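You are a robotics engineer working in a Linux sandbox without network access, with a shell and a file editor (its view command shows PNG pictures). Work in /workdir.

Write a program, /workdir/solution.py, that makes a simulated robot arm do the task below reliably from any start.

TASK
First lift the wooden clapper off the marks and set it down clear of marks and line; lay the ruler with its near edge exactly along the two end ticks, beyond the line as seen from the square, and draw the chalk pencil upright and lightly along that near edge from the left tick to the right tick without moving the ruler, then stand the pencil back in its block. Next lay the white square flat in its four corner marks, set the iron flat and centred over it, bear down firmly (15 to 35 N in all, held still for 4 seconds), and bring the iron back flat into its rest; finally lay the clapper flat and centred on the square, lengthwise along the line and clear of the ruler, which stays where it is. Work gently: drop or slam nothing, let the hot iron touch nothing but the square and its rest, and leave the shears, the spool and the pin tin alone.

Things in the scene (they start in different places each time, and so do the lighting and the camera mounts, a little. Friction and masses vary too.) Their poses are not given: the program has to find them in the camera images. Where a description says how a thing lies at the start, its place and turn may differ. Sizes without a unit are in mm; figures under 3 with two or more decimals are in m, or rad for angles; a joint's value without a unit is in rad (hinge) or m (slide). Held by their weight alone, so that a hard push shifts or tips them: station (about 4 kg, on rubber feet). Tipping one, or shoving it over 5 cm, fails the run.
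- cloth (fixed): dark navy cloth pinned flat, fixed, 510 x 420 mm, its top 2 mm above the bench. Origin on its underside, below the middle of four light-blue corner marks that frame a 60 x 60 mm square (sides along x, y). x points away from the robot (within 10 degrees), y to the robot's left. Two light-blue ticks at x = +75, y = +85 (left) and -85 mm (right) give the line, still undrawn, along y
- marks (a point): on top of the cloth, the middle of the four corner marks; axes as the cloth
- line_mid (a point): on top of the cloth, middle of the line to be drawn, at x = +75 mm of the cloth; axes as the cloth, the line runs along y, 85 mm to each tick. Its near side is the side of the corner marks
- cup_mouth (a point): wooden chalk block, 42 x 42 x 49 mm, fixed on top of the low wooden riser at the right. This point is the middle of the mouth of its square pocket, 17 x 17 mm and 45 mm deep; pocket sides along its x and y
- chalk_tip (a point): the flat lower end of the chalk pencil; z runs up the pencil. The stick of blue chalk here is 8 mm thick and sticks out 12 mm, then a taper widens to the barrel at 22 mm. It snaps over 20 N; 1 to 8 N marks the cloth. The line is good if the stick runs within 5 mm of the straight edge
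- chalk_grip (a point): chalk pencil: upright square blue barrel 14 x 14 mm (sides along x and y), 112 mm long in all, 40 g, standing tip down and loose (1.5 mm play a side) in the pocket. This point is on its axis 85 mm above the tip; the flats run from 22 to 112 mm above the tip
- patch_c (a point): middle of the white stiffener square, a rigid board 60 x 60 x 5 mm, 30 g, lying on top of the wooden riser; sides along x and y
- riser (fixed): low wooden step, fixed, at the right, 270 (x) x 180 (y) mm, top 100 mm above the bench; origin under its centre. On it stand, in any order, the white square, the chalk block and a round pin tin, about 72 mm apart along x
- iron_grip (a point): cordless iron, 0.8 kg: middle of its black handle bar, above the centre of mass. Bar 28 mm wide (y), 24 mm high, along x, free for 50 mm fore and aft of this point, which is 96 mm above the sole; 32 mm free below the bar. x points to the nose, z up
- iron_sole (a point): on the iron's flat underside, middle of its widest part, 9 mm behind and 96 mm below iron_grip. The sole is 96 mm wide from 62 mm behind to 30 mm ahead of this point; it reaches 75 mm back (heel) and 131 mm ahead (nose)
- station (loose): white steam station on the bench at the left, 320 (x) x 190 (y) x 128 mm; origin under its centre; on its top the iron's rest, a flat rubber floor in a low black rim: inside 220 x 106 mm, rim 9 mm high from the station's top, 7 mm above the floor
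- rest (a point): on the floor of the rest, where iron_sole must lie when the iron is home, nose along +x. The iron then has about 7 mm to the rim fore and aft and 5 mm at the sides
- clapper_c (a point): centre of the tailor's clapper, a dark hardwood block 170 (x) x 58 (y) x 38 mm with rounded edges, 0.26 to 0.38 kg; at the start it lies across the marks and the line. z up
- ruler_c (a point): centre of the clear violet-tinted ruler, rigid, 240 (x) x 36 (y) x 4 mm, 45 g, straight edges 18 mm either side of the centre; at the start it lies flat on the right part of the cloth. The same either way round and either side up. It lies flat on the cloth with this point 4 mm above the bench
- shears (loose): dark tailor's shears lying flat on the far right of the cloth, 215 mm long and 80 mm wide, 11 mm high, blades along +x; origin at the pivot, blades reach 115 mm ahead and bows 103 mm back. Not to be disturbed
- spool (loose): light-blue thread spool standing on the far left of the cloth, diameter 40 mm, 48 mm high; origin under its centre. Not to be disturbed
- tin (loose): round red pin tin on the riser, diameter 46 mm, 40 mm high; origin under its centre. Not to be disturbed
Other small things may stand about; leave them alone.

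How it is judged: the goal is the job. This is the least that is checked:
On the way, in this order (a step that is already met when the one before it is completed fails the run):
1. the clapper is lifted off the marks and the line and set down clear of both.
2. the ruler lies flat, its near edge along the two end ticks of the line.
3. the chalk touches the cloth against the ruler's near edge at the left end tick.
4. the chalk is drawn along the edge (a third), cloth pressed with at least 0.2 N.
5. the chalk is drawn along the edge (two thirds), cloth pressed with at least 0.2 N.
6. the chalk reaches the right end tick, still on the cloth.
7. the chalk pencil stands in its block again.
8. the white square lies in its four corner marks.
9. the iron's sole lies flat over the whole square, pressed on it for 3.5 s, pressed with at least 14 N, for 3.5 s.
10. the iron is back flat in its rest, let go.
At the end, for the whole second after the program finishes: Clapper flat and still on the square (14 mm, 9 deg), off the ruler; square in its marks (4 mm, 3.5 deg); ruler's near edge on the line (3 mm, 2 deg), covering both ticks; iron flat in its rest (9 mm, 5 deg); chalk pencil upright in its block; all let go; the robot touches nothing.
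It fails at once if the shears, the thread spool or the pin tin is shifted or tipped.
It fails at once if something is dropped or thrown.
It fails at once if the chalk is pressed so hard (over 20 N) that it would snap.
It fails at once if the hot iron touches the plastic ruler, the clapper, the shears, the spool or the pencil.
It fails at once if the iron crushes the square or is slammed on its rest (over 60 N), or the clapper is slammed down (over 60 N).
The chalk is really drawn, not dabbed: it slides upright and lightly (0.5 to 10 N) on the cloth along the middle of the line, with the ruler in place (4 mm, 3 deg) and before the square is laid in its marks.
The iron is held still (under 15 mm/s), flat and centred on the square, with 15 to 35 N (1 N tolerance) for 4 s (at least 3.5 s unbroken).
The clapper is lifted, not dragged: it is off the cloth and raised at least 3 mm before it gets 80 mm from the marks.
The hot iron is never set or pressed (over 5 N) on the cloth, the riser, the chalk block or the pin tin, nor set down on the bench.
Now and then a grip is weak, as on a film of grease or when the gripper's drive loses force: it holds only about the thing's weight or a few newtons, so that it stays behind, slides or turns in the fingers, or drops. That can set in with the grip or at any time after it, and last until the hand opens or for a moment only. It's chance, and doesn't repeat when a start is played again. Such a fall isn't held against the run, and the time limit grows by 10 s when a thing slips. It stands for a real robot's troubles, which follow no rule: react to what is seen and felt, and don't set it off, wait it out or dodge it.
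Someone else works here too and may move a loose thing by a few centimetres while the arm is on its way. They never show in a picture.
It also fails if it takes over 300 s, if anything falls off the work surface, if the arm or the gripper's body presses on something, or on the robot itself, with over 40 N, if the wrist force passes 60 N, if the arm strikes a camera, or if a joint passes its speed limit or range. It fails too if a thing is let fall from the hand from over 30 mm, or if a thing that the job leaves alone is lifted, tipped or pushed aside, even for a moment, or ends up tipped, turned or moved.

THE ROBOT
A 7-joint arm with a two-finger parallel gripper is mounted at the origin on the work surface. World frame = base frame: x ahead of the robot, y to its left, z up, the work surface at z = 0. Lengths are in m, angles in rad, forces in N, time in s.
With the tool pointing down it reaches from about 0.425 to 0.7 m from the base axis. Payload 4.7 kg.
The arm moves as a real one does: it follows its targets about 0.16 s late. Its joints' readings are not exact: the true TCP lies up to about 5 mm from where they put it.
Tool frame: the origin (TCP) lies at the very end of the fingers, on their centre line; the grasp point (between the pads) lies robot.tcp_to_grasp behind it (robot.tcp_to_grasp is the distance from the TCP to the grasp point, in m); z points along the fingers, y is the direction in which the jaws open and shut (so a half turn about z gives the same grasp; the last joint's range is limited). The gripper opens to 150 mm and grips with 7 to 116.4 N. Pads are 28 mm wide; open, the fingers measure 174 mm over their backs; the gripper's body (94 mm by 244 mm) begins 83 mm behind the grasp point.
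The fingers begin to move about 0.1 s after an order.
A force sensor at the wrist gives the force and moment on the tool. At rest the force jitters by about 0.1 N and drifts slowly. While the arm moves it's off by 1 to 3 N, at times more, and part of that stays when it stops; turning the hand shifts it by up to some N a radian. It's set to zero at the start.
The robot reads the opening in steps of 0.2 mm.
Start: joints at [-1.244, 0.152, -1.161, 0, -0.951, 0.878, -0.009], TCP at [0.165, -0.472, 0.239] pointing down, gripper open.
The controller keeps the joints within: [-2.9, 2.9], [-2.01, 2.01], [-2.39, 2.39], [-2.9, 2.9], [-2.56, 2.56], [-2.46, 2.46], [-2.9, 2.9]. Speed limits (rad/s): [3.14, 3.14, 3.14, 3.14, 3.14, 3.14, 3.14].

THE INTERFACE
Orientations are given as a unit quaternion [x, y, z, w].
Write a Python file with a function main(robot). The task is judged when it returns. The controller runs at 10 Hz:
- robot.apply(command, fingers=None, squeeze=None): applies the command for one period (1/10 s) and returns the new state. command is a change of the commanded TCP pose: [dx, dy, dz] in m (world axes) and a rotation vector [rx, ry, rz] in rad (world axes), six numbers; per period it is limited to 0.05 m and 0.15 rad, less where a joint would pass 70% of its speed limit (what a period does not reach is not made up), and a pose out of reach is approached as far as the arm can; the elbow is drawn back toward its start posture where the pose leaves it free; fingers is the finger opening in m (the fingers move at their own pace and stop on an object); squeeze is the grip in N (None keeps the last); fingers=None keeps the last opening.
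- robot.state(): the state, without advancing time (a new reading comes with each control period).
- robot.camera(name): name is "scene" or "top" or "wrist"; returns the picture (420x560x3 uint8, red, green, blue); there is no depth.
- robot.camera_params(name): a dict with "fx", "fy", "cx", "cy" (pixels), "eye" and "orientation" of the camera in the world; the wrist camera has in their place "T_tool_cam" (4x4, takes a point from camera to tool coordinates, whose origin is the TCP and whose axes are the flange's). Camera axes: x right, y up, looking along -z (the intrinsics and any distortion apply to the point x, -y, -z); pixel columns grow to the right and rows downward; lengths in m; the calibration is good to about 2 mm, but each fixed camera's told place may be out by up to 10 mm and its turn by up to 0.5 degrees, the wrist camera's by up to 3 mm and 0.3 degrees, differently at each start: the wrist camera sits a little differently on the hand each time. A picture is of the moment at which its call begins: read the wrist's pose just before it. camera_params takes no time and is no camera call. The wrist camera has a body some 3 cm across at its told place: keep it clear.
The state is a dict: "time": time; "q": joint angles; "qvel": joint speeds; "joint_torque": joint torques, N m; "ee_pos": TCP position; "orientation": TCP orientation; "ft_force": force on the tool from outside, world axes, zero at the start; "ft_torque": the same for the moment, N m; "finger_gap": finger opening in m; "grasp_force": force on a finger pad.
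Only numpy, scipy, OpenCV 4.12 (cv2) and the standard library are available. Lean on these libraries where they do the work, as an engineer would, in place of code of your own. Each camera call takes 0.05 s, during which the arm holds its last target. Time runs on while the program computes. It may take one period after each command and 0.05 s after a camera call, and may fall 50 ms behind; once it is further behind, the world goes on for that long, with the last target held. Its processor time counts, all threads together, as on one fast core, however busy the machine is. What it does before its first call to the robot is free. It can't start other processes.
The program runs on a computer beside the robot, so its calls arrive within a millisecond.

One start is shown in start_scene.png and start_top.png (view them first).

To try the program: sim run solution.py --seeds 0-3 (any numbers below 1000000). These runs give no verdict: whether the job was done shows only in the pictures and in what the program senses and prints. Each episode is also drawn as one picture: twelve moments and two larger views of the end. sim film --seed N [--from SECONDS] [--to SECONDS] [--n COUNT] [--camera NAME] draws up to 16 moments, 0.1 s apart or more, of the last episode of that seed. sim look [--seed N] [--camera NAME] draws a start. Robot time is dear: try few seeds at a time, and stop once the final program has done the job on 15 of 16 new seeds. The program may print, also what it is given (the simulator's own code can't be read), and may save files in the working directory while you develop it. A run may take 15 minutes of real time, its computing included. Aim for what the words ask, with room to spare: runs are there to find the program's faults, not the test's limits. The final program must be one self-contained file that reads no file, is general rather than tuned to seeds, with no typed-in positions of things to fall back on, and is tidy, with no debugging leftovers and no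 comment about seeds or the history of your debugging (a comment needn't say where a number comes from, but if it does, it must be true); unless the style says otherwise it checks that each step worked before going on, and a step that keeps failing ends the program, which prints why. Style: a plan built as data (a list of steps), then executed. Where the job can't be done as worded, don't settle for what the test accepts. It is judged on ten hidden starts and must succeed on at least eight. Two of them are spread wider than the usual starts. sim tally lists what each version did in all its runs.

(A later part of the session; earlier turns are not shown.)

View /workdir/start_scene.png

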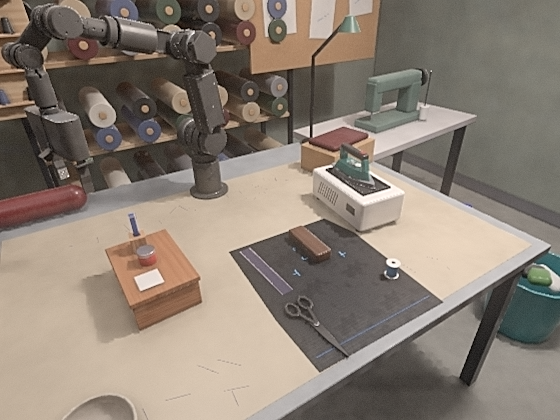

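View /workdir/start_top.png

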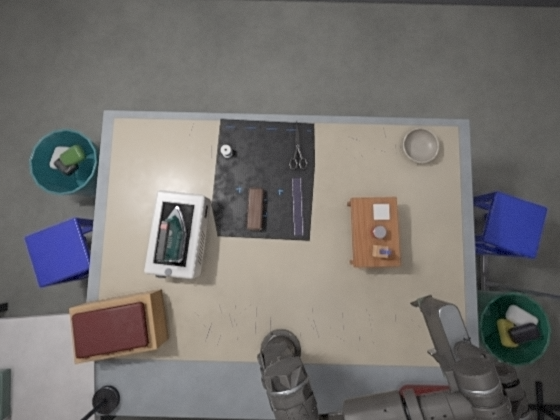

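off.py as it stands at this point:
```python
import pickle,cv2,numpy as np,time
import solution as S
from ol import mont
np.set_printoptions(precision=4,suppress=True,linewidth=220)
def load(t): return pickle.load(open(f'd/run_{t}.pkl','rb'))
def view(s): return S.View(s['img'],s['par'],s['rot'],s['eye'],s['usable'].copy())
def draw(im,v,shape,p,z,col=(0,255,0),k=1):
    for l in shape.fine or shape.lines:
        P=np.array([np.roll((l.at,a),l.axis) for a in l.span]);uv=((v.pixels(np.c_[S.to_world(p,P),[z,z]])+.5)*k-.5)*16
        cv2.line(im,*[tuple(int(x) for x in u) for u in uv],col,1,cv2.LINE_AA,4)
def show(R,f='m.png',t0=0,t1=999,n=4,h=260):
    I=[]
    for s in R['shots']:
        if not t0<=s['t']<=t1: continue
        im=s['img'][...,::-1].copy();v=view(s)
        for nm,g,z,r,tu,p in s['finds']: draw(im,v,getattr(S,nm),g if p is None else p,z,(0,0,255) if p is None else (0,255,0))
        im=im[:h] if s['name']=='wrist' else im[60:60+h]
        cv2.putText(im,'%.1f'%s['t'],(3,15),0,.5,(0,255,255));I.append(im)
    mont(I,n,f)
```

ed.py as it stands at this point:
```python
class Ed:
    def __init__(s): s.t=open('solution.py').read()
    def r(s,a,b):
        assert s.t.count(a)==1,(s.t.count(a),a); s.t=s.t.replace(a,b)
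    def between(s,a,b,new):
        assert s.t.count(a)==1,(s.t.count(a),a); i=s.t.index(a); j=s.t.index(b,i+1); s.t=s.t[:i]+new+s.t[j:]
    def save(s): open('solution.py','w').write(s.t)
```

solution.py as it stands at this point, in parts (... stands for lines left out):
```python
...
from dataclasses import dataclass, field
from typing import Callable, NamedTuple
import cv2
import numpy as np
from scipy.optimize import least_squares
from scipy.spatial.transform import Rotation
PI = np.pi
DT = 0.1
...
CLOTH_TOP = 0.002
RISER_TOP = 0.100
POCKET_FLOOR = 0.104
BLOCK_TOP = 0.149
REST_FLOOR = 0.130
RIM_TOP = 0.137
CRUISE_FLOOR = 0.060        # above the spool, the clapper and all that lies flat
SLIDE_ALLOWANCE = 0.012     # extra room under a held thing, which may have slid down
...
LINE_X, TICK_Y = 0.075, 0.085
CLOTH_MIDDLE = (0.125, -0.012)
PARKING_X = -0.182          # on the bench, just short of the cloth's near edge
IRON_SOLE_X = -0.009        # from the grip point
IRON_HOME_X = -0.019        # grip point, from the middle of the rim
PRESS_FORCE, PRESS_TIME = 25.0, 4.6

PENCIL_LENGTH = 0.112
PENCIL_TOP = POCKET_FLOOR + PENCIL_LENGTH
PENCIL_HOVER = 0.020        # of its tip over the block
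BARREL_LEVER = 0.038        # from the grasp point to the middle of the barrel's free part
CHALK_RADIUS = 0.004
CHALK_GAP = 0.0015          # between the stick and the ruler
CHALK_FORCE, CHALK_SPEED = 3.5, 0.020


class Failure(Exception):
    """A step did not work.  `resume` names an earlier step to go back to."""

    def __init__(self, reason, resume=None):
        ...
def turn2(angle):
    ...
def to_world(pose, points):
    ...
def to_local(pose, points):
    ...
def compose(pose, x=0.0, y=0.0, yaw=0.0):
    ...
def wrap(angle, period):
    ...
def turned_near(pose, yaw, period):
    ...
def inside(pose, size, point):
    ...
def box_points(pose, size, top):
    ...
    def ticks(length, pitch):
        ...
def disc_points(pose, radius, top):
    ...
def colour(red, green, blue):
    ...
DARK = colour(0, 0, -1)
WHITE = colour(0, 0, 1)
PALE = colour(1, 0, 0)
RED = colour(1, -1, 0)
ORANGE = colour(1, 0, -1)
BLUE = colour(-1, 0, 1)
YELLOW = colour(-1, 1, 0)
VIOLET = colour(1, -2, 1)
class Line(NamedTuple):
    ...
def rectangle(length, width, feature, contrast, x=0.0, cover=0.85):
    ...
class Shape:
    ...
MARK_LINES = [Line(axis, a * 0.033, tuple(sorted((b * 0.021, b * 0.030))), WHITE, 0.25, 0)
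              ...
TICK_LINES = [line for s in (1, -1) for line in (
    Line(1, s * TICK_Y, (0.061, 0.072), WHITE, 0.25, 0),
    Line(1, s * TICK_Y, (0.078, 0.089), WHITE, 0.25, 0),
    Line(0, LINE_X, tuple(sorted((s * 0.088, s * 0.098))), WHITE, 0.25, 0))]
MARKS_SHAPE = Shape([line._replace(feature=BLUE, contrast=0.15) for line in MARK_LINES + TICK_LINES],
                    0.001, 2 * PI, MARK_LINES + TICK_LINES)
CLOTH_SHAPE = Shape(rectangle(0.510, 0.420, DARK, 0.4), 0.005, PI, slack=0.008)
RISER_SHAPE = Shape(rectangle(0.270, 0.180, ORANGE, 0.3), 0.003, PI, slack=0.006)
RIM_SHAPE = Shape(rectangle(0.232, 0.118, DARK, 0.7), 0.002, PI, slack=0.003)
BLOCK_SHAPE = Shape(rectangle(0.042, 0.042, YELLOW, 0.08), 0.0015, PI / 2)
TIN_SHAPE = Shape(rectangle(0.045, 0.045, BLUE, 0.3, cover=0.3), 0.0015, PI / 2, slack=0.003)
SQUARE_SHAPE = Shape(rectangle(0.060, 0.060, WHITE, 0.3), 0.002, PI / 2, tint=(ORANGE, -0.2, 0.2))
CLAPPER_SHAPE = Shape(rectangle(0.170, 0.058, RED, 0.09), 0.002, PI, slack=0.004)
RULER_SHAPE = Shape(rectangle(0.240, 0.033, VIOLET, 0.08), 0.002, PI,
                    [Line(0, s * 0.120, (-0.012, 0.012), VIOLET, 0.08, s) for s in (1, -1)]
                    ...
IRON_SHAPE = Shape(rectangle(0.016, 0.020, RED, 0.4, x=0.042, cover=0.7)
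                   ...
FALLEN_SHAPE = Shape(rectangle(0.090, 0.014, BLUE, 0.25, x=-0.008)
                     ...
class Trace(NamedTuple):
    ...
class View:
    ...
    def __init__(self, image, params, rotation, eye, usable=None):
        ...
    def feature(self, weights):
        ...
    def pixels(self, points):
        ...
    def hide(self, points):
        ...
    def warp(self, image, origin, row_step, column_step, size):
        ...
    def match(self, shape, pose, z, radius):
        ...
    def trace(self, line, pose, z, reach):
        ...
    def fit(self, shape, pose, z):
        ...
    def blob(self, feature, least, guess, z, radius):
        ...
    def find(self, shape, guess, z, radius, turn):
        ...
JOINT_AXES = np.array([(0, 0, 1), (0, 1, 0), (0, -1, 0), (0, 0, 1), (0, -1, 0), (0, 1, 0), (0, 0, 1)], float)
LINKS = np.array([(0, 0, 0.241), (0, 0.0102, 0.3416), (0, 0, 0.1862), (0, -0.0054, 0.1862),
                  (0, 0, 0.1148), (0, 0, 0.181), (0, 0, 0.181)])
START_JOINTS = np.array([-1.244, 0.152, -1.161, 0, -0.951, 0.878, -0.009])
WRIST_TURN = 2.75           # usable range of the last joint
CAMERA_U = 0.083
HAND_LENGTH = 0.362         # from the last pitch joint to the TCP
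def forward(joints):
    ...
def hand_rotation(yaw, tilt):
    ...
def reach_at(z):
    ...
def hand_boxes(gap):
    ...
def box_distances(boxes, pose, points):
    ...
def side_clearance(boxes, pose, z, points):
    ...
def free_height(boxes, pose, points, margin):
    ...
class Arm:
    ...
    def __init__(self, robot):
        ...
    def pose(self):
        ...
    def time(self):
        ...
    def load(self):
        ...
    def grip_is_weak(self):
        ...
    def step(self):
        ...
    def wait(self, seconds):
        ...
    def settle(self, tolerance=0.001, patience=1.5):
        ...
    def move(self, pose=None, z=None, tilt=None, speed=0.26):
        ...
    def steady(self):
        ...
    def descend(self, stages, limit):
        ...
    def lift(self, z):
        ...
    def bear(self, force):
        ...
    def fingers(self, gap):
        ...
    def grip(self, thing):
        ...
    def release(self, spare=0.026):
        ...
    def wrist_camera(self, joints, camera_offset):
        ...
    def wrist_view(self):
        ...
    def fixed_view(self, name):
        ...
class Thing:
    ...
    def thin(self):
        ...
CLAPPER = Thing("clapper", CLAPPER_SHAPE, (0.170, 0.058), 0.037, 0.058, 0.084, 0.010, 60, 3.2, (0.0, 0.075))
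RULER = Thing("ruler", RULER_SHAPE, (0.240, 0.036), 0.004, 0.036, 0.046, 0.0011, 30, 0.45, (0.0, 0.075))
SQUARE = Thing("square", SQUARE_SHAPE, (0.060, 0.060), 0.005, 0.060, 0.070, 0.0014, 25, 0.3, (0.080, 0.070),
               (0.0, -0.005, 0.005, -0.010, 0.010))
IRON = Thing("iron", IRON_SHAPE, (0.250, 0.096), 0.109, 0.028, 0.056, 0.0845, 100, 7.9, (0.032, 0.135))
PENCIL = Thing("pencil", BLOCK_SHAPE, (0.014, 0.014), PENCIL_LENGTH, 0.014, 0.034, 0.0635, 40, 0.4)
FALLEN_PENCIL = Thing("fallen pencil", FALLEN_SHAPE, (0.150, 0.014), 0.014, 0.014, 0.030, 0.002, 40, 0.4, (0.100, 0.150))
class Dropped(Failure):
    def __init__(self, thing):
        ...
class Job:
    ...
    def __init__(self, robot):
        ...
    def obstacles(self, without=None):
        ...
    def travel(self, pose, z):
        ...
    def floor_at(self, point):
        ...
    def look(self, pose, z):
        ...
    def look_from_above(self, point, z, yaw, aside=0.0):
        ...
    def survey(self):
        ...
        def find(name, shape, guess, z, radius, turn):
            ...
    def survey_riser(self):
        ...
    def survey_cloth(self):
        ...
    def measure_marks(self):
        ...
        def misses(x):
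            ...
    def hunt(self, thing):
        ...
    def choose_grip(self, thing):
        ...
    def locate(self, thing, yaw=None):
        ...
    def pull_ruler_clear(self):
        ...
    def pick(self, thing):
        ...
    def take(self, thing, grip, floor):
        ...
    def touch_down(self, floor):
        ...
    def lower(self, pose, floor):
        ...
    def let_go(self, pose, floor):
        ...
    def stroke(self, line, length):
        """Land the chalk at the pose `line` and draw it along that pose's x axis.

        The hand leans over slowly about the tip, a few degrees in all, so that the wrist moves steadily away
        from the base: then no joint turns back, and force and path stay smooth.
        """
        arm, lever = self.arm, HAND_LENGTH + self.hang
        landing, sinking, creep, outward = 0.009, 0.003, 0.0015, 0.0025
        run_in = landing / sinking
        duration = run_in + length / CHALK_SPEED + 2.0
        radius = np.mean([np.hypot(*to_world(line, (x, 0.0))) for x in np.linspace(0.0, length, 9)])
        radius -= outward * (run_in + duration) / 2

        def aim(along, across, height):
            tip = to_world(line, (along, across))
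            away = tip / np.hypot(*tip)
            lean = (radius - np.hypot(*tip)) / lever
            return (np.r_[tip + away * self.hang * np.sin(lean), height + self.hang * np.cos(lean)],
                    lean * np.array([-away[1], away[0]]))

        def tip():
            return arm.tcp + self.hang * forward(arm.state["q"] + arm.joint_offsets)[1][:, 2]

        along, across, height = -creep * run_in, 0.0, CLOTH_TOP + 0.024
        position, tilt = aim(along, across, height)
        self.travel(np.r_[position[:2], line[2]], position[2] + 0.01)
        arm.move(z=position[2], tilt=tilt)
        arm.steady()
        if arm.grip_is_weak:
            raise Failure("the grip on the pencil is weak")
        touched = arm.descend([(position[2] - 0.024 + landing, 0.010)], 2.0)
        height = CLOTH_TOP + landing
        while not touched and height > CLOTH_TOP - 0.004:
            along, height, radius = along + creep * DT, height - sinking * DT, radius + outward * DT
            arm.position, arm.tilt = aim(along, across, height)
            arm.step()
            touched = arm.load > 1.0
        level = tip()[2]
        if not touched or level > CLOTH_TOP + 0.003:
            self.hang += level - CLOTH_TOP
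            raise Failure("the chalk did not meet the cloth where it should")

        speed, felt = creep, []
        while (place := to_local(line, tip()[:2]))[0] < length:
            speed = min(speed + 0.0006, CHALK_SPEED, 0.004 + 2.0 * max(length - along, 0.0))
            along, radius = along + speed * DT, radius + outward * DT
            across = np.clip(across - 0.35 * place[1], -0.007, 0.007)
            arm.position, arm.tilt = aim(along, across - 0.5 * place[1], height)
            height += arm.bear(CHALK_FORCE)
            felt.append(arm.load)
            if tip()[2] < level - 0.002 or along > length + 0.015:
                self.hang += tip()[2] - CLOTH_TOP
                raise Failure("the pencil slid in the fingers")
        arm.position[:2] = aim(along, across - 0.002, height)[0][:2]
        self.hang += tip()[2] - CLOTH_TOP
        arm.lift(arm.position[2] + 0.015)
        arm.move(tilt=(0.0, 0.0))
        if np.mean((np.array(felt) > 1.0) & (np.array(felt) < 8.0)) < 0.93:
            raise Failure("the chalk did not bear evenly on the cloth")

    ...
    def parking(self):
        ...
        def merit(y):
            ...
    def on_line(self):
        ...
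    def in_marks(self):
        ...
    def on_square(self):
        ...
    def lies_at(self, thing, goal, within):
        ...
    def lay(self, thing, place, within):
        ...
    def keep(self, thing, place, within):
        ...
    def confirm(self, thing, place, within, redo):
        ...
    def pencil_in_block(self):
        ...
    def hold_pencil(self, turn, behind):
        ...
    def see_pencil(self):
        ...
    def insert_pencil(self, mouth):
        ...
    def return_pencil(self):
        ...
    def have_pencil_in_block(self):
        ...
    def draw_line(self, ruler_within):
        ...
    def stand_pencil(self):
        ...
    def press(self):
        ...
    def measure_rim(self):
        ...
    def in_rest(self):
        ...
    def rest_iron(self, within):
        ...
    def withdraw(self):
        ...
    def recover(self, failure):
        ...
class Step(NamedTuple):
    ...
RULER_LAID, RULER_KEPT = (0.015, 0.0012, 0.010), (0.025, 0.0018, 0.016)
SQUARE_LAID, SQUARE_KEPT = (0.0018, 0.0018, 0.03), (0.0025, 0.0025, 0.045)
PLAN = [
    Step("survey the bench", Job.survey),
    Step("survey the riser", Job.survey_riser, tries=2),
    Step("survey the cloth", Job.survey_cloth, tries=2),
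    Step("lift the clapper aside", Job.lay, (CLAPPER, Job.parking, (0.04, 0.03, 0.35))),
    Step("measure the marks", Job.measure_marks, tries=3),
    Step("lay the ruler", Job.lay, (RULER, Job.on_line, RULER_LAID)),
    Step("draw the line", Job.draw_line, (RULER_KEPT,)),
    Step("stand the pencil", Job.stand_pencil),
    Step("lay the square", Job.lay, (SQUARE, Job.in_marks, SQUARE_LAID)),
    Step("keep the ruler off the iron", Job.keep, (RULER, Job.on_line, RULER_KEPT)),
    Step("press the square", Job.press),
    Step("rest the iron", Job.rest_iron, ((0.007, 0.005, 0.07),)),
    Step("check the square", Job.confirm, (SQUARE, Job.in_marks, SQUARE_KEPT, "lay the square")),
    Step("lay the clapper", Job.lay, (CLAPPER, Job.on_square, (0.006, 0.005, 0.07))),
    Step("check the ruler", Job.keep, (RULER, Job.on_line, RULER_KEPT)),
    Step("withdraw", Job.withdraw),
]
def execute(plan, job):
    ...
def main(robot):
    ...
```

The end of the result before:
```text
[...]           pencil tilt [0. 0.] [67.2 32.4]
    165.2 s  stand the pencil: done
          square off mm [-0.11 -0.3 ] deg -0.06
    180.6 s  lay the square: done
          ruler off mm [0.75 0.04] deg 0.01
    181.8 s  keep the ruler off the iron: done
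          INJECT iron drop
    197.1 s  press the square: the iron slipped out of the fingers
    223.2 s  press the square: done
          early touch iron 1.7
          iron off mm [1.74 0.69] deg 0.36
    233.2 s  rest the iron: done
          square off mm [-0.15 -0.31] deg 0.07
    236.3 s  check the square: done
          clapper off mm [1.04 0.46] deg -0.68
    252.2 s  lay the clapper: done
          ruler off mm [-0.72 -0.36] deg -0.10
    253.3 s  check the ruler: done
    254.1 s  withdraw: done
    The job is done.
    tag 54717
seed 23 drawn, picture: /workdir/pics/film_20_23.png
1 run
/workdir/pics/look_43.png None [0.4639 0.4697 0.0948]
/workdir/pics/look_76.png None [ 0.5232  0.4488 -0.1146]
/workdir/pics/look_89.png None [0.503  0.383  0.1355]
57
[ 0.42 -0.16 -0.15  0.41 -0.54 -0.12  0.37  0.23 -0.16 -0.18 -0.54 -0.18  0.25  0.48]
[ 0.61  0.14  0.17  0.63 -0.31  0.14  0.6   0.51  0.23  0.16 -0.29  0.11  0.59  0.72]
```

```bash
cd /workdir; python3 - <<'E'
from off import *
s=load(45409)['shots'][0];I=[]
for n in (43,76,89):
    im=cv2.imread(f'pics/look_{n}.png');v=S.View(im[...,::-1].copy(),s['par'],s['rot'],s['eye'])
    c=v.find(S.CLOTH_SHAPE,np.array([.6,0,0]),.002,.3,.4);g=S.compose(S.compose(c,-.125,.012),y=-.45)
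    sc,p=max((v.match(S.RISER_SHAPE,S.compose(g,yaw=y),.1,.25) for y in np.linspace(-.6,.6,29)),key=lambda r:r[0]);print(sc,p)
    for l in S.RISER_SHAPE.lines:
        t=v.trace(l,p,.1,.012);print('  ',t.visible,len(t.along),np.median(t.offset) if len(t.along) else None)
    big=cv2.resize(im,None,fx=3,fy=3);draw(big,v,S.RISER_SHAPE,p,.1,k=3);I.append(big[350:950,850:1450])
mont(I,3,'m.png')
np.set_printoptions(precision=1)
for t in (50031,63118,42164,40526,68114,64268,54717,54313):
    R=load(t);T,F=R['ev'][0];k=(F>1)&(T[:,2]<5);T=T[k]
    print(t,R['poses']['marks']*1e3,'lean0 at %.0f'%T[T[:,3].argmin(),0],'max at %.0f'%T[T[:,1].argmax(),0],T[::5,1])
E
```

View /workdir/m.png

```text
-0.056852333 [ 0.5146 -0.4135  0.0171]
   24 8 0.004285043788790322
   36 26 0.0019090069905768965
   24 23 -0.006874045670929116
   36 28 -0.010359879556013005
-0.036060125 [ 0.5734 -0.3709  0.0753]
   24 22 0.006261182051142642
   36 2 0.005503678452575799
   24 14 -0.0029674671587008317
   36 36 -0.011749911928909352
0.22535989 [ 0.4812 -0.4851  0.0374]
   23 22 0.0013287181199868727
   35 7 -0.0006680387373300074
   23 20 -0.000976167681229618
   35 5 -0.013157815680068661
50031 [559.8  82.6 -92.6] lean0 at 74 max at 98 [-0.3  0.5  0.3 -0.1  0.   0.  -0.  -0.  -0.  -0.  -0.   0.1  0.7  1.4  0.6 -0.3  0.   0.   0.   0.   0.  -0.  -1.4]
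63118 [ 431.9 -107.9  111.4] lean0 at 108 max at 1 [ 1.1  0.4  0.1  0.  -0.1 -0.3  0.1  0.1 -0.1 -0.2 -0.3 -0.5 -0.9 -1.   0.1  0.1  0.1  0.1  0.1  0.1  0.1  0.4  0.4]
42164 [ 505.6   -3.1 -133.5] lean0 at 73 max at 146 [-0.2  0.5  0.6  0.7  0.2  0.1  0.   0.   0.   0.   0.   0.   0.   0.   0.1  0.3  0.5  0.8  0.8  0.6  0.6  0.6 -2.9]
40526 [546.5  73.5 -42.6] lean0 at 72 max at 110 [-0.1  0.5  0.6  0.1  0.1  0.   0.   0.   0.  -0.   0.   0.   0.2  0.7  1.3  0.   0.1  0.   0.   0.   0.   0.  -1.3]
68114 [ 461.2   45.8 -130.6] lean0 at 75 max at 103 [-0.1  0.4  0.6  0.8 -0.   0.   0.   0.   0.  -0.  -0.   0.   0.3  0.9  1.1  0.1  0.2  0.1  0.1  0.1  0.1  0.1 -2.4]
64268 [ 509.4   55.5 -120. ] lean0 at 73 max at 83 [-0.1  0.4  0.8  0.   0.1  0.   0.1  0.   0.   0.1  0.4  1.   0.7  0.1  0.   0.   0.   0.1  0.   0.   0.   0.  -0.7]
54717 [ 443.6   87.3 -113.1] lean0 at 76 max at 76 [-0.3  0.5  0.6  0.5  0.1  0.1  0.   0.   0.   0.1  0.7  1.5  0.3  0.4  0.4  0.4  0.4  0.4  0.4  0.5  0.4  0.4  0.1]
54313 [ 436.6  -10.1 -122.8] lean0 at 63 max at 9 [-0.1  0.5  0.6  0.7  0.2  0.1  0.   0.   0.   0.   0.   0.   0.   0.   0.   0.1  0.2  0.3  0.4  0.4  0.4  0.3]
```

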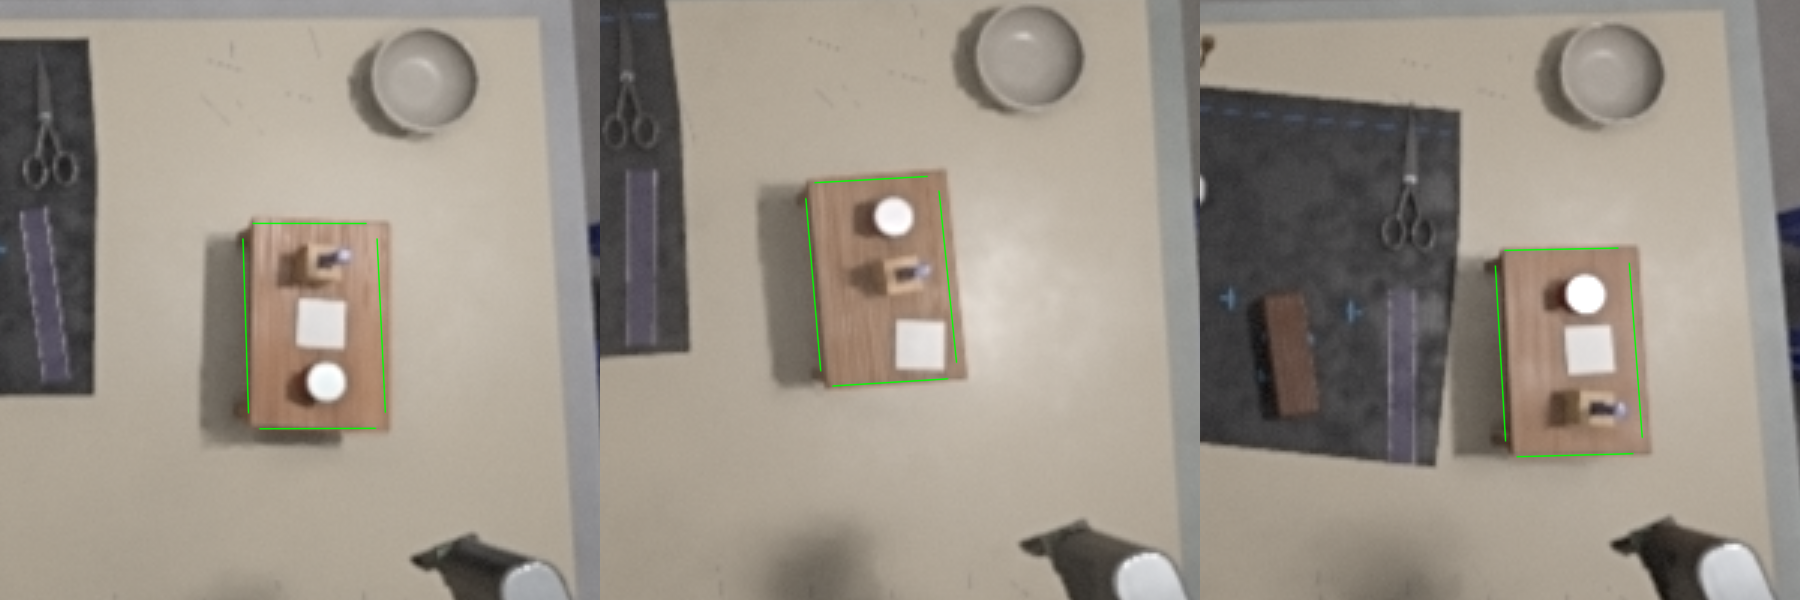

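```bash
cd /workdir; python3 - <<'E'
from ed import Ed
e=Ed()
e.r("Shape(rectangle(0.270, 0.180, ORANGE, 0.3), 0.003, PI, slack=0.006)","Shape(rectangle(0.270, 0.180, RED, 0.1), 0.005, PI, slack=0.008)")
e.r("CHALK_GAP = 0.0015","CHALK_GAP = 0.0018")
e.between("        landing, sinking, creep, outward =","        def aim(",'''        landing, sinking, creep = 0.009, 0.003, 0.0015      # the last of the way down: height, speed, speed along
        run_in, duration = landing / sinking, length / CHALK_SPEED + 2.0
        radii = [np.hypot(*to_world(line, (x, 0.0))) for x in np.linspace(0.0, length, 9)]
        outward = max(0.0022, 0.001 + 0.7 * (radii[-1] - radii[0]) / duration)
        radius = np.mean(radii) - outward * (run_in + duration / 2)

''')
e.save()
E
cat > reg.py <<'E'
from off import *
import glob
s=load(45409)['shots'][0];bad=0
F=open('looks.txt').read().split()+[f'pics/look_{i}.png' for i in range(9,33)]
for f in F:
    v=S.View(cv2.imread(f)[...,::-1].copy(),s['par'],s['rot'],s['eye'])
    m=S.compose(v.find(S.CLOTH_SHAPE,np.array([.6,0,0]),.002,.3,.4),-.125,.012)
    r=v.find(S.RISER_SHAPE,S.compose(m,y=-.45),.1,.25,.6);k=v.find(S.RIM_SHAPE,S.compose(m,y=.45),.137,.25,.7)
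    if r is None or k is None or not(.38<r[0]<.66 and -.56<r[1]<-.28): print(f,r,k)
print(len(F),'tops')
for f in glob.glob('d/run_*.pkl'):
    R=pickle.load(open(f,'rb'))
    for s in R['shots']:
        for nm,g,z,r,tu,p in s['finds']:
            if nm=='RISER_SHAPE':
                q=view(s).find(S.RISER_SHAPE,g,z,r,tu);print(f[6:-4],s['name'],None if q is None or p is None else ((q-p)*1e3).round(1),q is None,end=' | ')
    print()
E
python3 reg.py; cat solution.py | sed -n '/^class Job/,$p'
```

```text
84 tops
42164 top [ 0.7 -0.   0.6] False | 42164 wrist [ 0.  -0.   0.2] False | 
54717 top [ 0.5 -0.1  1. ] False | 54717 wrist [ 0.1  0.  -0.3] False | 
40526 top [-0.6 -0.2 -0.6] False | 40526 wrist [ 0.  -0.  -0.1] False | 
68262 top [-0.2 -0.1  1.3] False | 68262 wrist [0.  0.1 0.1] False | 68262 wrist [0.  0.2 0.7] False | 
65028 top [0.3 2.  6.4] False | 65028 wrist [-0.  0. -0.] False | 
64268 top [ 0.1 -0.1  0.7] False | 64268 wrist [0.1 0.2 1.4] False | 
50031 top [ 0.  -0.   0.1] False | 50031 wrist [ 0. -0. -0.] False | 
37331 top [-1.1 -0.1 -1.9] False | 37331 wrist [-0.   0.   0.2] False | 
68114 top [-0.1 -2.5 -8.3] False | 68114 wrist [-0.  -0.2  0.4] False | 
54313 top [-0.1 -0.1 -0.7] False | 54313 wrist [-0.1  0.8  3.1] False | 
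45409 top [ 0.1 -0.1 -1.6] False | 45409 wrist [ 0.   0.1 -0.2] False | 
34375 top [ 0.2 -0.   0.7] False | 34375 wrist [0.  0.1 0.1] False | 
66780 top [ 0.1 -0.  -1.4] False | 66780 wrist [ 0.  -0.  -0.5] False | 
63118 top [ 0.6 -0.2  0.1] False | 63118 wrist [ 0.1  0.9 -0.5] False | 
69660 top [-0.2 -0.   0.2] False | 69660 wrist [-0.   0.   0.1] False | 
class Job:
    """What is known of the scene, and the skills that the plan is made of."""

    def __init__(self, robot):
        self.arm = Arm(robot)
        self.poses = {}         # planar poses by name
        self.floors = {}        # what height each loose thing lies at
        self.lost = set()       # names of things that fell and have not been found again
        self.shift = 0.0        # of the present grip along the thing
        self.hang = 0.0         # of the held thing's underside below the TCP
        self.upright = None     # where the scene camera saw the freshly gripped pencil

    # ------------------------------------------------------------ getting about

    def obstacles(self, without=None):
        known = self.poses
        points = [box_points(known["riser"], (0.270, 0.180), RISER_TOP),
                  box_points(known["rim"], (0.320, 0.190), RIM_TOP)]
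        skipped = (without, self.arm.held)
        if "block" in known:
            points += [box_points(known["block"], (0.042, 0.042), BLOCK_TOP),
                       disc_points(known["tin"], 0.023, RISER_TOP + 0.040)]
            if PENCIL not in skipped:
                points.append(box_points(known["block"], (0.020, 0.020), PENCIL_TOP))
        else:
            points.append(box_points(known["riser"], (0.220, 0.080), PENCIL_TOP))
        if IRON not in skipped:
            floor = self.floors["iron"]
            points += [box_points(compose(known["iron"], 0.019), (0.210, 0.100), floor + 0.055),
                       box_points(known["iron"], (0.130, 0.030), floor + IRON.height)]
        for thing in (CLAPPER, RULER, SQUARE):
            if thing not in skipped and thing.name in known:
                points.append(box_points(known[thing.name], thing.size, self.floors[thing.name] + thing.height))
        return np.vstack(points)

    def travel(self, pose, z):
        """Up, across and down to the pose, or as near to it as reach and obstacles allow."""
        arm, points = self.arm, self.obstacles()
        boxes = hand_boxes(max(arm.gap, arm.state["finger_gap"]))
        floor = CRUISE_FLOOR
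        if arm.held:
            length, width = arm.held.size
            boxes.append((-length / 2, length / 2, 0.0, width / 2, -self.hang - SLIDE_ALLOWANCE))
            floor = 0.030 if arm.held is RULER else floor + self.hang
        pose = np.array(pose, float)
        z = max(z, free_height(boxes, pose, points, 0.008))
        pose[:2] *= min(1.0, reach_at(z) / np.hypot(*pose[:2]))
        path = np.linspace(arm.pose, pose, 25)
        cruise = max(floor, *(free_height(boxes, p, points, 0.018) for p in path))
        if arm.position[2] < cruise - 0.002:
            arm.move(z=cruise, speed=0.15)
        arm.move(pose, max(z, cruise))
        arm.move(z=z, speed=0.15)

    def floor_at(self, point):
        if inside(self.poses["riser"], (0.270, 0.180), point):
            return RISER_TOP
        if inside(self.poses["rim"], (0.320, 0.190), point):
            return REST_FLOOR
        return CLOTH_TOP if inside(compose(self.poses["marks"], *CLOTH_MIDDLE), (0.510, 0.420), point) else 0.0

    def look(self, pose, z):
        self.travel(pose, z)
        self.arm.settle(0.003)
        return self.arm.wrist_view()

    def look_from_above(self, point, z, yaw, aside=0.0):
        """A picture from about straight over the point."""
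        return self.look(compose(np.r_[point[:2], yaw], -CAMERA_U, aside), z)

    # ------------------------------------------------------------ finding things

    def survey(self):
        """Rough places of the large things from the top camera."""
        view = self.arm.fixed_view("top")

        def find(name, shape, guess, z, radius, turn):
            pose = view.find(shape, np.array(guess), z, radius, turn)
            if pose is None:
                raise Failure(f"the top camera does not show the {name}")
            return pose

        ahead = np.array([0.6, 0.0, 0.0])
        cloth = find("cloth", CLOTH_SHAPE, ahead, CLOTH_TOP, 0.3, 0.4)
        marks = self.poses["marks"] = compose(cloth, -CLOTH_MIDDLE[0], -CLOTH_MIDDLE[1])
        self.poses["riser"] = find("riser", RISER_SHAPE, compose(marks, y=-0.45), RISER_TOP, 0.25, 0.6)
        rim = self.poses["rim"] = find("station", RIM_SHAPE, compose(marks, y=0.45), RIM_TOP, 0.25, 0.7)
        self.poses["iron"] = compose(rim, IRON_HOME_X)
        self.floors.update(iron=REST_FLOOR, clapper=CLOTH_TOP, ruler=CLOTH_TOP, square=RISER_TOP)

    def survey_riser(self):
        riser = turned_near(self.poses["riser"], 0.0, PI)
        for yaw, aside in ((-PI / 2, 0.0), (-PI / 2, 0.06), (0.0, 0.0), (-PI / 2, -0.06)):
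            view = self.look_from_above(riser, 0.35, riser[2] + yaw, aside)
            pencil = view.blob(BLUE, 0.3, riser, PENCIL_TOP, 0.13)
            found = {"riser": view.find(RISER_SHAPE, riser, RISER_TOP, 0.04, 0.1),
                     "square": view.find(SQUARE_SHAPE, riser, RISER_TOP + SQUARE.height, 0.11, PI),
                     "block": None if pencil is None else view.find(BLOCK_SHAPE, pencil, BLOCK_TOP, 0.02, PI),
                     "tin": view.find(TIN_SHAPE, riser, RISER_TOP + 0.040, 0.11, 0.0)}
            missing = [name for name, pose in found.items() if pose is None]
            if not missing:
                self.poses.update(found)
                return
        raise Failure(f"cannot see the {missing[0]}")

    def survey_cloth(self):
        marks = self.poses["marks"]
        for x, y in ((0.02, -0.06), (0.05, -0.12), (-0.02, 0.0)):
            view = self.look_from_above(compose(marks, x, y), 0.33, marks[2])
            for thing in (CLAPPER, RULER):
                pose = view.find(thing.shape, compose(marks, x, y), CLOTH_TOP + thing.height, 0.16, 0.9)
                if pose is not None:
                    self.poses[thing.name] = pose
            if "clapper" in self.poses and "ruler" in self.poses:
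                return
        raise Failure("cannot see both the clapper and the ruler")

    def measure_marks(self):
        """Fit the marks' pose, the joints' offsets and the camera's mount to pictures and a touch."""
        arm, shots = self.arm, []
        for yaw, z, x, y in ((-PI / 2, 0.22, 0.04, 0.0), (-PI / 2, 0.08, 0.04, 0.04), (0.0, 0.22, 0.04, 0.0),
                             (PI / 2, 0.08, 0.04, -0.04), (PI / 2, 0.22, 0.04, 0.0), (0.0, 0.07, 0.03, 0.0)):
            marks = self.poses["marks"]
            self.travel(compose(compose(marks, x, y, yaw), -CAMERA_U), z)
            arm.settle()
            view = arm.wrist_view()
            marks = view.find(MARKS_SHAPE, marks, CLOTH_TOP, 0.012 if shots else 0.05, 0.02 if shots else 0.08)
            if marks is None:
                continue
            self.poses["marks"] = marks
            traces = [view.trace(line, marks, CLOTH_TOP, 0.002) for line in MARKS_SHAPE.fine]
            traces = [t for t in traces if len(t.along) >= 4]
            local = np.array([np.roll((t.line.at + np.median(t.offset), t.along.mean()), t.line.axis) for t in traces])
            rays = (np.c_[to_world(marks, local), np.full(len(local), CLOTH_TOP)] - view.eye) @ view.rotation
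            shots.append((arm.state["q"], rays, [t.line.axis for t in traces], [t.line.at for t in traces]))
        if len(shots) < 4:
            raise Failure("the marks and ticks are not clearly seen")
        arm.gap = 0.04
        self.travel(self.poses["marks"], 0.025)
        arm.steady()
        if not arm.descend([(0.011, 0.03), (-0.008, 0.008)], 1.5):
            raise Failure("the fingertips did not find the cloth")
        touch = arm.state["q"]
        arm.lift(0.02)

        def misses(x):
            result = []
            for joints, rays, axes, places in shots:
                rotation, eye = arm.wrist_camera(joints + x[:7], x[7:13])
                rays = rays @ rotation.T
                hits = to_local(x[13:], eye[:2] + rays[:, :2] * (CLOTH_TOP - eye[2]) / rays[:, 2:])
                result.append(hits[np.arange(len(axes)), axes] - places)
            return np.r_[np.concatenate(result), 2 * (forward(touch + x[:7])[0][2] - CLOTH_TOP)]

        spread = np.r_[np.full(7, 0.003), np.full(3, 0.002), np.full(3, 0.003)]
        x = least_squares(lambda x: np.r_[misses(x) / 0.0002, x[:13] / spread],
                          np.r_[np.zeros(13), self.poses["marks"]], x_scale=0.001, max_nfev=8).x
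        if np.std(misses(x)) > 0.0006:
            raise Failure("the pictures of the marks do not agree")
        arm.joint_offsets, arm.camera_offset, self.poses["marks"] = x[:7], x[7:13], x[13:]

    def hunt(self, thing):
        """Look from higher up, ever wider, for a thing that is not where it was expected."""
        last = self.poses[thing.name]
        for x, y, yaw in ((0, 0, 0), (0, 0, -PI / 2), (0.13, 0, 0), (-0.13, 0, 0), (0, 0.15, -PI / 2), (0, -0.15, -PI / 2)):
            spot = last + (x, y, 0)
            view = self.look_from_above(spot, 0.33, yaw)
            for floor in sorted({self.floors[thing.name], CLOTH_TOP, RISER_TOP},
                                key=lambda f: abs(f - self.floors[thing.name])):
                pose = view.find(thing.shape, spot, floor + thing.height, 0.15, PI)
                if pose is not None and abs(self.floor_at(pose[:2]) - floor) < 0.01:
                    self.poses[thing.name], self.floors[thing.name] = pose, self.floor_at(pose[:2])
                    self.lost.discard(thing.name)
                    return
        raise Failure(f"cannot find the {thing.name}")

    def choose_grip(self, thing):
        """The hand's pose on the thing, the grip's shift along it and the room that it leaves."""
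        pose, points = self.poses[thing.name], self.obstacles(without=thing)
        z, period = self.floors[thing.name] + thing.hang, thing.shape.period
        options = []
        for turn in np.arange(-2 * PI, 2 * PI + 0.1, period):
            for shift in thing.shifts:
                grip = compose(compose(pose, yaw=turn), shift)
                if abs(grip[2] - np.arctan2(grip[1], grip[0])) < WRIST_TURN:
                    room = side_clearance(hand_boxes(thing.opening), grip, z, points)
                    cost = -min(room, 0.010) + 0.2 * abs(shift) + 0.0005 * abs(grip[2] - self.arm.yaw)
                    options.append((cost, grip, shift, room))
        if not options:
            raise Failure(f"the wrist cannot turn to the {thing.name}")
        return min(options, key=lambda option: option[0])[1:]

    def locate(self, thing, yaw=None):
        """Measure a thing from close by, with the hand turned for the grip or as near as can be to `yaw`."""
        behind, above = thing.look
        if self.arm.held:
            above += self.hang
        if thing.name in self.lost:
            self.hunt(thing)
        viewpoints = [(0.0, 0.0), (0.02, 0.04), (-0.02, 0.08)]     # aside and higher, in case of glare
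        for _ in range(5):
            aside, higher = viewpoints[0]
            last, floor = self.poses[thing.name], self.floors[thing.name]
            last = turned_near(last, self.choose_grip(thing)[0][2] if yaw is None else yaw, thing.shape.period)
            view = self.look(compose(last, -behind, aside), floor + above + higher)
            pose = view.find(thing.shape, last, floor + thing.height, 0.05, 0.6)
            if pose is None:
                self.hunt(thing)
                if np.linalg.norm(self.poses[thing.name][:2] - last[:2]) < 0.008:
                    viewpoints.append(viewpoints.pop(0))
                continue
            self.poses[thing.name] = pose
            if np.linalg.norm(pose[:2] - last[:2]) < 0.008 and abs(pose[2] - last[2]) < 0.1:
                return pose
        raise Failure(f"cannot get a steady look at the {thing.name}")

    # ------------------------------------------------------------ picking up and setting down

    def pull_ruler_clear(self):
        """Slide the ruler toward the marks under the fingertips, to make room for the hand."""
        arm, ruler = self.arm, turned_near(self.poses["ruler"], self.poses["marks"][2], PI)
        floor = self.floors["ruler"]
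        arm.gap = 0.08
        self.travel(compose(ruler, yaw=PI / 2), floor + 0.018)
        arm.steady()
        if not arm.descend([(floor + 0.001, 0.008)], 2.0):
            raise Failure("the fingertips missed the ruler")
        for y in np.linspace(0.0, 0.045, 20):
            arm.position[:2] = to_world(ruler, (0.0, y))
            arm.bear(4.0)
        arm.lift(floor + 0.02)
        self.poses["ruler"] = compose(ruler, y=0.042)

    def pick(self, thing):
        arm = self.arm
        arm.gap = thing.opening
        self.locate(thing)
        grip, shift, room = self.choose_grip(thing)
        if thing is RULER and room < 0.004:
            self.pull_ruler_clear()
            arm.gap = thing.opening
            self.locate(thing)
            grip, shift, room = self.choose_grip(thing)
        if room < 0.001:
            raise Failure(f"there is no room for the hand at the {thing.name}")
        self.shift = shift
        self.take(thing, grip, self.floors[thing.name])

    def take(self, thing, grip, floor):
        """Come down round the thing, grip it and raise it a little."""
        arm, top = self.arm, floor + thing.height
        z = floor + thing.hang
        self.travel(grip, top + 0.014)
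        arm.steady()
        if thing.thin:
            stopped = arm.descend([(z, 0.012)], 2.0)
        else:
            stopped = arm.descend([(top - 0.005, 0.018), (z + 0.004, 0.06), (z, 0.012)], 5.0)
        if stopped and arm.tcp[2] > z + 0.0015:
            raise Failure(f"the fingers did not get down beside the {thing.name}")
        if not stopped:
            arm.settle(0.0006, 0.8)
        if not arm.grip(thing):
            raise Failure(f"the {thing.name} is not between the fingers")
        self.hang = thing.hang
< truncated lines 282-346 >
...0.004:
            along, height, radius = along + creep * DT, height - sinking * DT, radius + outward * DT
            arm.position, arm.tilt = aim(along, across, height)
            arm.step()
            touched = arm.load > 1.0
        level = tip()[2]
        if not touched or level > CLOTH_TOP + 0.003:
            self.hang += level - CLOTH_TOP
            raise Failure("the chalk did not meet the cloth where it should")

        speed, felt = creep, []
        while (place := to_local(line, tip()[:2]))[0] < length:
            speed = min(speed + 0.0006, CHALK_SPEED, 0.004 + 2.0 * max(length - along, 0.0))
            along, radius = along + speed * DT, radius + outward * DT
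            across = np.clip(across - 0.35 * place[1], -0.007, 0.007)
            arm.position, arm.tilt = aim(along, across - 0.5 * place[1], height)
            height += arm.bear(CHALK_FORCE)
            felt.append(arm.load)
            if tip()[2] < level - 0.002 or along > length + 0.015:
                self.hang += tip()[2] - CLOTH_TOP
                raise Failure("the pencil slid in the fingers")
        arm.position[:2] = aim(along, across - 0.002, height)[0][:2]
        self.hang += tip()[2] - CLOTH_TOP
        arm.lift(arm.position[2] + 0.015)
        arm.move(tilt=(0.0, 0.0))
        if np.mean((np.array(felt) > 1.0) & (np.array(felt) < 8.0)) < 0.93:
            raise Failure("the chalk did not bear evenly on the cloth")

    # ------------------------------------------------------------ where things belong

    def parking(self):
        """A free place for the clapper before the cloth, not close to the base and off the iron's way."""
        marks, points = self.poses["marks"], self.obstacles(without=CLAPPER)
        boxes = hand_boxes(CLAPPER.opening) + [(-0.085, 0.085, 0.0, 0.029, -CLAPPER.hang)]

        def merit(y):
            place = compose(marks, PARKING_X, y, -PI / 2)
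            room = side_clearance(boxes, place, CLAPPER.hang, points)
            return 10 * min(room, 0.045) + 3 * min(np.hypot(*place[:2]), 0.30) - 0.3 * abs(y)

        return compose(marks, PARKING_X, max(np.arange(-0.24, 0.25, 0.02), key=merit), -PI / 2), 0.0

    def on_line(self):
        return compose(self.poses["marks"], LINE_X + RULER.width / 2, 0.0, -PI / 2), CLOTH_TOP

    def in_marks(self):
        return compose(self.poses["marks"], yaw=-PI / 2), CLOTH_TOP

    def on_square(self):
        return compose(self.poses["marks"], yaw=-PI / 2), CLOTH_TOP + SQUARE.height

    # ------------------------------------------------------------ steps

    def lies_at(self, thing, goal, within):
        """Look whether the thing is at the goal pose, within (along, across, turn)."""
        pose = self.locate(thing, self.arm.yaw)
        miss = np.r_[to_local(goal, pose[:2]), wrap(pose[2] - goal[2], thing.shape.period)]
        return bool(np.all(np.abs(miss) <= within))

    def lay(self, thing, place, within):
        if self.arm.held is not thing:
            self.pick(thing)
        goal, floor = place(self)
        goal = turned_near(goal, np.clip(self.arm.yaw - 0.6, -PI / 2, PI / 2), thing.shape.period)
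        if thing is RULER:
            # Away from the riser first, or the ruler's ends would sweep into it.
            self.travel(np.r_[(goal[:2] + self.poses["marks"][:2]) / 2, self.arm.yaw], 0.030)
        self.lower(goal, floor)
        self.let_go(goal, floor)
        if not self.lies_at(thing, goal, within):
            raise Failure(f"the {thing.name} is not where it was to be laid")

    def keep(self, thing, place, within):
        """Lay a thing again if it is no longer at its place."""
        if self.arm.held is thing or not self.lies_at(thing, place(self)[0], within):
            self.lay(thing, place, within)

    def confirm(self, thing, place, within, redo):
        """Go back to the step `redo` if a thing is no longer at its place."""
        if not self.lies_at(thing, place(self)[0], within):
            raise Failure(f"the {thing.name} has been moved", resume=redo)

    def pencil_in_block(self):
        """Measure the block from straight above; returns whether the pencil stands in it."""
        for yaw, z in ((-PI / 2, 0.24), (0.0, 0.24), (-PI / 2, 0.30)):
            last = turned_near(self.poses["block"], yaw, PI / 2)
            view = self.look_from_above(last, z, last[2], 0.009)
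            block = view.find(BLOCK_SHAPE, last, BLOCK_TOP, 0.02, 0.2)
            if block is None:
                continue
            self.poses["block"] = turned_near(block, -PI / 2, PI / 2)
            if view.blob(BLUE, 0.3, block, PENCIL_TOP, 0.02) is not None:
                self.poses.pop(FALLEN_PENCIL.name, None)
                return True
            if FALLEN_PENCIL.name in self.poses:
                break
        return False

    def hold_pencil(self, turn, behind):
        """Hold the pencil upright over its pocket; returns the TCP's height with the tip at the mouth.

        The pencil is turned by `turn` in the fingers, about a point `behind` the TCP.
        """
        arm, block = self.arm, self.poses["block"]
        mouth = BLOCK_TOP + max(self.hang, PENCIL.hang) + arm.robot.tcp_to_grasp - behind * np.cos(turn)
        pose = compose(block, -behind * np.sin(turn))
        if not arm.tilt.any():
            self.travel(pose, mouth + PENCIL_HOVER)
        arm.move(pose, mouth + PENCIL_HOVER, turn * turn2(block[2])[:, 1])
        arm.settle()
        return mouth

    def see_pencil(self):
        """Where the scene camera sees the barrel's free part over the block (along the hand's u axis, and down)."""
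        arm, block = self.arm, self.poses["block"]
        z = BLOCK_TOP + PENCIL.hang + PENCIL_HOVER
        view = arm.fixed_view("scene")
        ahead, down = np.r_[turn2(block[2])[:, 0], 0.0] * 0.001, np.array([0.0, 0.0, -0.001])
        grid = (np.r_[block[:2], z] - 70 * ahead - 10 * down, down, ahead, (80, 141))
        blue, pale = view.warp(view.feature(BLUE), *grid), view.warp(view.feature(PALE), *grid)
        stripe = np.minimum(np.roll(pale, 11, axis=1), np.roll(pale, -11, axis=1)) - pale
        barrel = cv2.blur(np.tanh(np.maximum(stripe, 0) / 0.4) + 2 * (blue - np.median(blue)), (7, 17))
        if barrel.max() < 0.6:
            return None
        _, labels = cv2.connectedComponents(np.uint8(barrel > 0.6 * barrel.max()))
        weight = (labels == labels.flat[barrel.argmax()]) * (barrel - 0.6 * barrel.max())
        return np.array([np.average(index, weights=weight) for index in np.indices(barrel.shape)[::-1]]) * 0.001

    def insert_pencil(self, mouth):
        """Lower the pencil into its pocket, feeling about if the tip meets the block, and let go."""
        arm = self.arm
        over, bottom = arm.pose, mouth - (BLOCK_TOP - POCKET_FLOOR)
        for aside in ((0, 0), (0.005, 0), (-0.005, 0), (0, 0.005), (0, -0.005)):
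            arm.move(compose(over, *aside))
            arm.steady()
            stopped = arm.descend([(mouth + 0.008, 0.010), (mouth - 0.006, 0.007)], 2.5)
            if not stopped:
                arm.descend([(bottom + 0.007, 0.013), (bottom - 0.012, 0.006)], 4.0)
            if arm.tcp[2] < bottom + 0.02:
                arm.release()
                arm.lift(PENCIL_TOP + 0.035)
                arm.move(tilt=(0.0, 0.0))
                return
            arm.lift(max(mouth, arm.tcp[2]) + 0.012)
        raise Failure("the pencil did not go into its pocket")

    def return_pencil(self):
        """Stand the held pencil in its block; returns how far it had turned in the fingers."""
        turn = 0.0
        for _ in range(5):
            mouth = self.hold_pencil(turn, self.arm.robot.tcp_to_grasp)
            seen = self.see_pencil()
            if seen is None or self.upright is None or abs(seen[0] - self.upright[0]) < 0.0015:
                break
            ahead, down = seen - self.upright
            turn = np.clip(turn + np.arctan2(ahead, BARREL_LEVER + down), -0.8, 0.8)
        self.insert_pencil(mouth)
        return turn

    def have_pencil_in_block(self):
        """See that the pencil stands in its block.  One that has fallen is put in with the hand held level."""
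        arm = self.arm
        if arm.held is not FALLEN_PENCIL:
            if self.pencil_in_block():
                return
            if FALLEN_PENCIL.name not in self.poses:
                raise Failure("cannot see the pencil in its block")
            self.pick(FALLEN_PENCIL)
        self.insert_pencil(self.hold_pencil(-PI / 2, FALLEN_PENCIL.height / 2 - FALLEN_PENCIL.hang))
        if not self.pencil_in_block():
            raise Failure("the pencil is not in its block")

    def draw_line(self, ruler_within):
        arm = self.arm
        if arm.held is PENCIL:
            self.return_pencil()
        self.have_pencil_in_block()
        arm.gap = PENCIL.opening
        self.take(PENCIL, self.poses["block"], POCKET_FLOOR)
        arm.move(z=BLOCK_TOP + self.hang + PENCIL_HOVER, speed=0.06)
        arm.settle()
        self.upright = self.see_pencil()
        if not self.lies_at(RULER, self.on_line()[0], ruler_within):
            self.return_pencil()
            raise Failure("the ruler has been moved", resume="lay the ruler")
        ruler = turned_near(self.poses["ruler"], -PI / 2, PI)
        middle = to_local(ruler, to_world(self.poses["marks"], (LINE_X, 0.0)))[0]
        self.stroke(compose(ruler, middle - TICK_Y, -(RULER.width / 2 + CHALK_GAP + CHALK_RADIUS)), 2 * TICK_Y)

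    def stand_pencil(self):
        turn = self.return_pencil() if self.arm.held is PENCIL else 0.0
        self.have_pencil_in_block()
        if abs(turn) > 0.08:
            raise Failure("the pencil had turned in the fingers while drawing", resume="draw the line")

    def press(self):
        arm = self.arm
        if arm.held is not IRON:
            if self.floors["iron"] == REST_FLOOR and "iron" not in self.lost:
                self.poses["iron"] = compose(self.measure_rim(), IRON_HOME_X)
            self.pick(IRON)
        square, floor = self.on_square()
        pose = compose(turned_near(self.poses["square"], square[2], PI / 2), -IRON_SOLE_X)
        steady = 0.0
        if self.lower(pose, floor):
            z, deadline = arm.tcp[2], arm.time + PRESS_TIME + 5
            while steady < PRESS_TIME and arm.time < deadline and arm.tcp[2] > z - 0.003:
                arm.bear(PRESS_FORCE)
                steady = steady + DT if abs(arm.load - PRESS_FORCE) < 6 else 0.0
        if steady < PRESS_TIME or arm.grip_is_weak:
            arm.position[2] = arm.tcp[2]
            self.let_go(pose, floor)
        else:
            self.hang = arm.tcp[2] - floor
            arm.lift(arm.tcp[2] + 0.015)
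        if steady < PRESS_TIME:
            raise Failure("the iron slid in the fingers")

    def measure_rim(self):
        """Measure the rest from over it, round the iron if that is in the hand."""
        arm = self.arm
        for ahead, aside in ((0.005, 0.0), (0.035, 0.0), (0.02, -0.04), (0.02, 0.04)):
            rim = turned_near(self.poses["rim"], 0.0, PI)
            view = self.look(compose(rim, IRON_HOME_X + ahead, aside), RIM_TOP + IRON.hang + 0.045)
            if arm.held:
                outline = to_world(arm.pose, [(-0.09, 0.05), (0.03, 0.05), (0.08, 0.035), (0.125, 0.008),
                                              (0.125, -0.008), (0.08, -0.035), (0.03, -0.05), (-0.09, -0.05)])
                view.hide(np.c_[outline, np.full(8, arm.tcp[2] - self.hang)])
            rim = view.find(RIM_SHAPE, rim, RIM_TOP, 0.06, 0.4)
            if rim is not None:
                self.poses["rim"] = rim
                return rim
        raise Failure("cannot see the iron's rest")

    def in_rest(self):
        return compose(self.poses["rim"], IRON_HOME_X), REST_FLOOR

    def rest_iron(self, within):
        if self.arm.held is not IRON:
            self.pick(IRON)
        self.measure_rim()
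        self.lay(IRON, Job.in_rest, within)

    def withdraw(self):
        self.arm.move(z=self.arm.position[2] + 0.05)
        self.arm.settle()

    def recover(self, failure):
        """Get the hand into free space after a failure."""
        arm = self.arm
        if isinstance(failure, Dropped):
            name = (FALLEN_PENCIL if failure.thing is PENCIL else failure.thing).name
            self.poses[name], self.floors[name] = np.r_[arm.tcp[:2], arm.yaw], self.floor_at(arm.tcp[:2])
            self.lost.add(name)
            arm.fingers(failure.thing.opening)
        arm.lift(arm.tcp[2] + (0.015 if arm.held else 0.035))
        arm.move(tilt=(0.0, 0.0))


# ---------------------------------------------------------------- the plan

class Step(NamedTuple):
    name: str
    action: Callable
    arguments: tuple = ()
    tries: int = 5


# How far a thing may lie from its place: along it, across it, and turned.
RULER_LAID, RULER_KEPT = (0.015, 0.0012, 0.010), (0.025, 0.0018, 0.016)
SQUARE_LAID, SQUARE_KEPT = (0.0018, 0.0018, 0.03), (0.0025, 0.0025, 0.045)

PLAN = [
    Step("survey the bench", Job.survey),
    Step("survey the riser", Job.survey_riser, tries=2),
    Step("survey the cloth", Job.survey_cloth, tries=2),
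    Step("lift the clapper aside", Job.lay, (CLAPPER, Job.parking, (0.04, 0.03, 0.35))),
    Step("measure the marks", Job.measure_marks, tries=3),
    Step("lay the ruler", Job.lay, (RULER, Job.on_line, RULER_LAID)),
    Step("draw the line", Job.draw_line, (RULER_KEPT,)),
    Step("stand the pencil", Job.stand_pencil),
    Step("lay the square", Job.lay, (SQUARE, Job.in_marks, SQUARE_LAID)),
    Step("keep the ruler off the iron", Job.keep, (RULER, Job.on_line, RULER_KEPT)),
    Step("press the square", Job.press),
    Step("rest the iron", Job.rest_iron, ((0.007, 0.005, 0.07),)),
    Step("check the square", Job.confirm, (SQUARE, Job.in_marks, SQUARE_KEPT, "lay the square")),
    Step("lay the clapper", Job.lay, (CLAPPER, Job.on_square, (0.006, 0.005, 0.07))),
    Step("check the ruler", Job.keep, (RULER, Job.on_line, RULER_KEPT)),
    Step("withdraw", Job.withdraw),
]


def execute(plan, job):
    names = [step.name for step in plan]
    failures = dict.fromkeys(names, 0)
    index, failure = 0, None
    while index < len(plan):
        step = plan[index]
        try:
            if failure:
                job.recover(failure)
            step.action(job, *step.arguments)
        except Failure as error:
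            failure = error
            failures[step.name] += 1
            print(f"{job.arm.time:5.1f} s  {step.name}: {failure}")
            if failures[step.name] >= step.tries:
                print(f"Giving up: '{step.name}' failed {step.tries} times, the last time because {failure}.")
                return
            index = names.index(failure.resume or step.name)
        else:
            print(f"{job.arm.time:5.1f} s  {step.name}: done")
            index, failure = index + 1, None
    print("The job is done.")


def main(robot):
    execute(PLAN, Job(robot))
```

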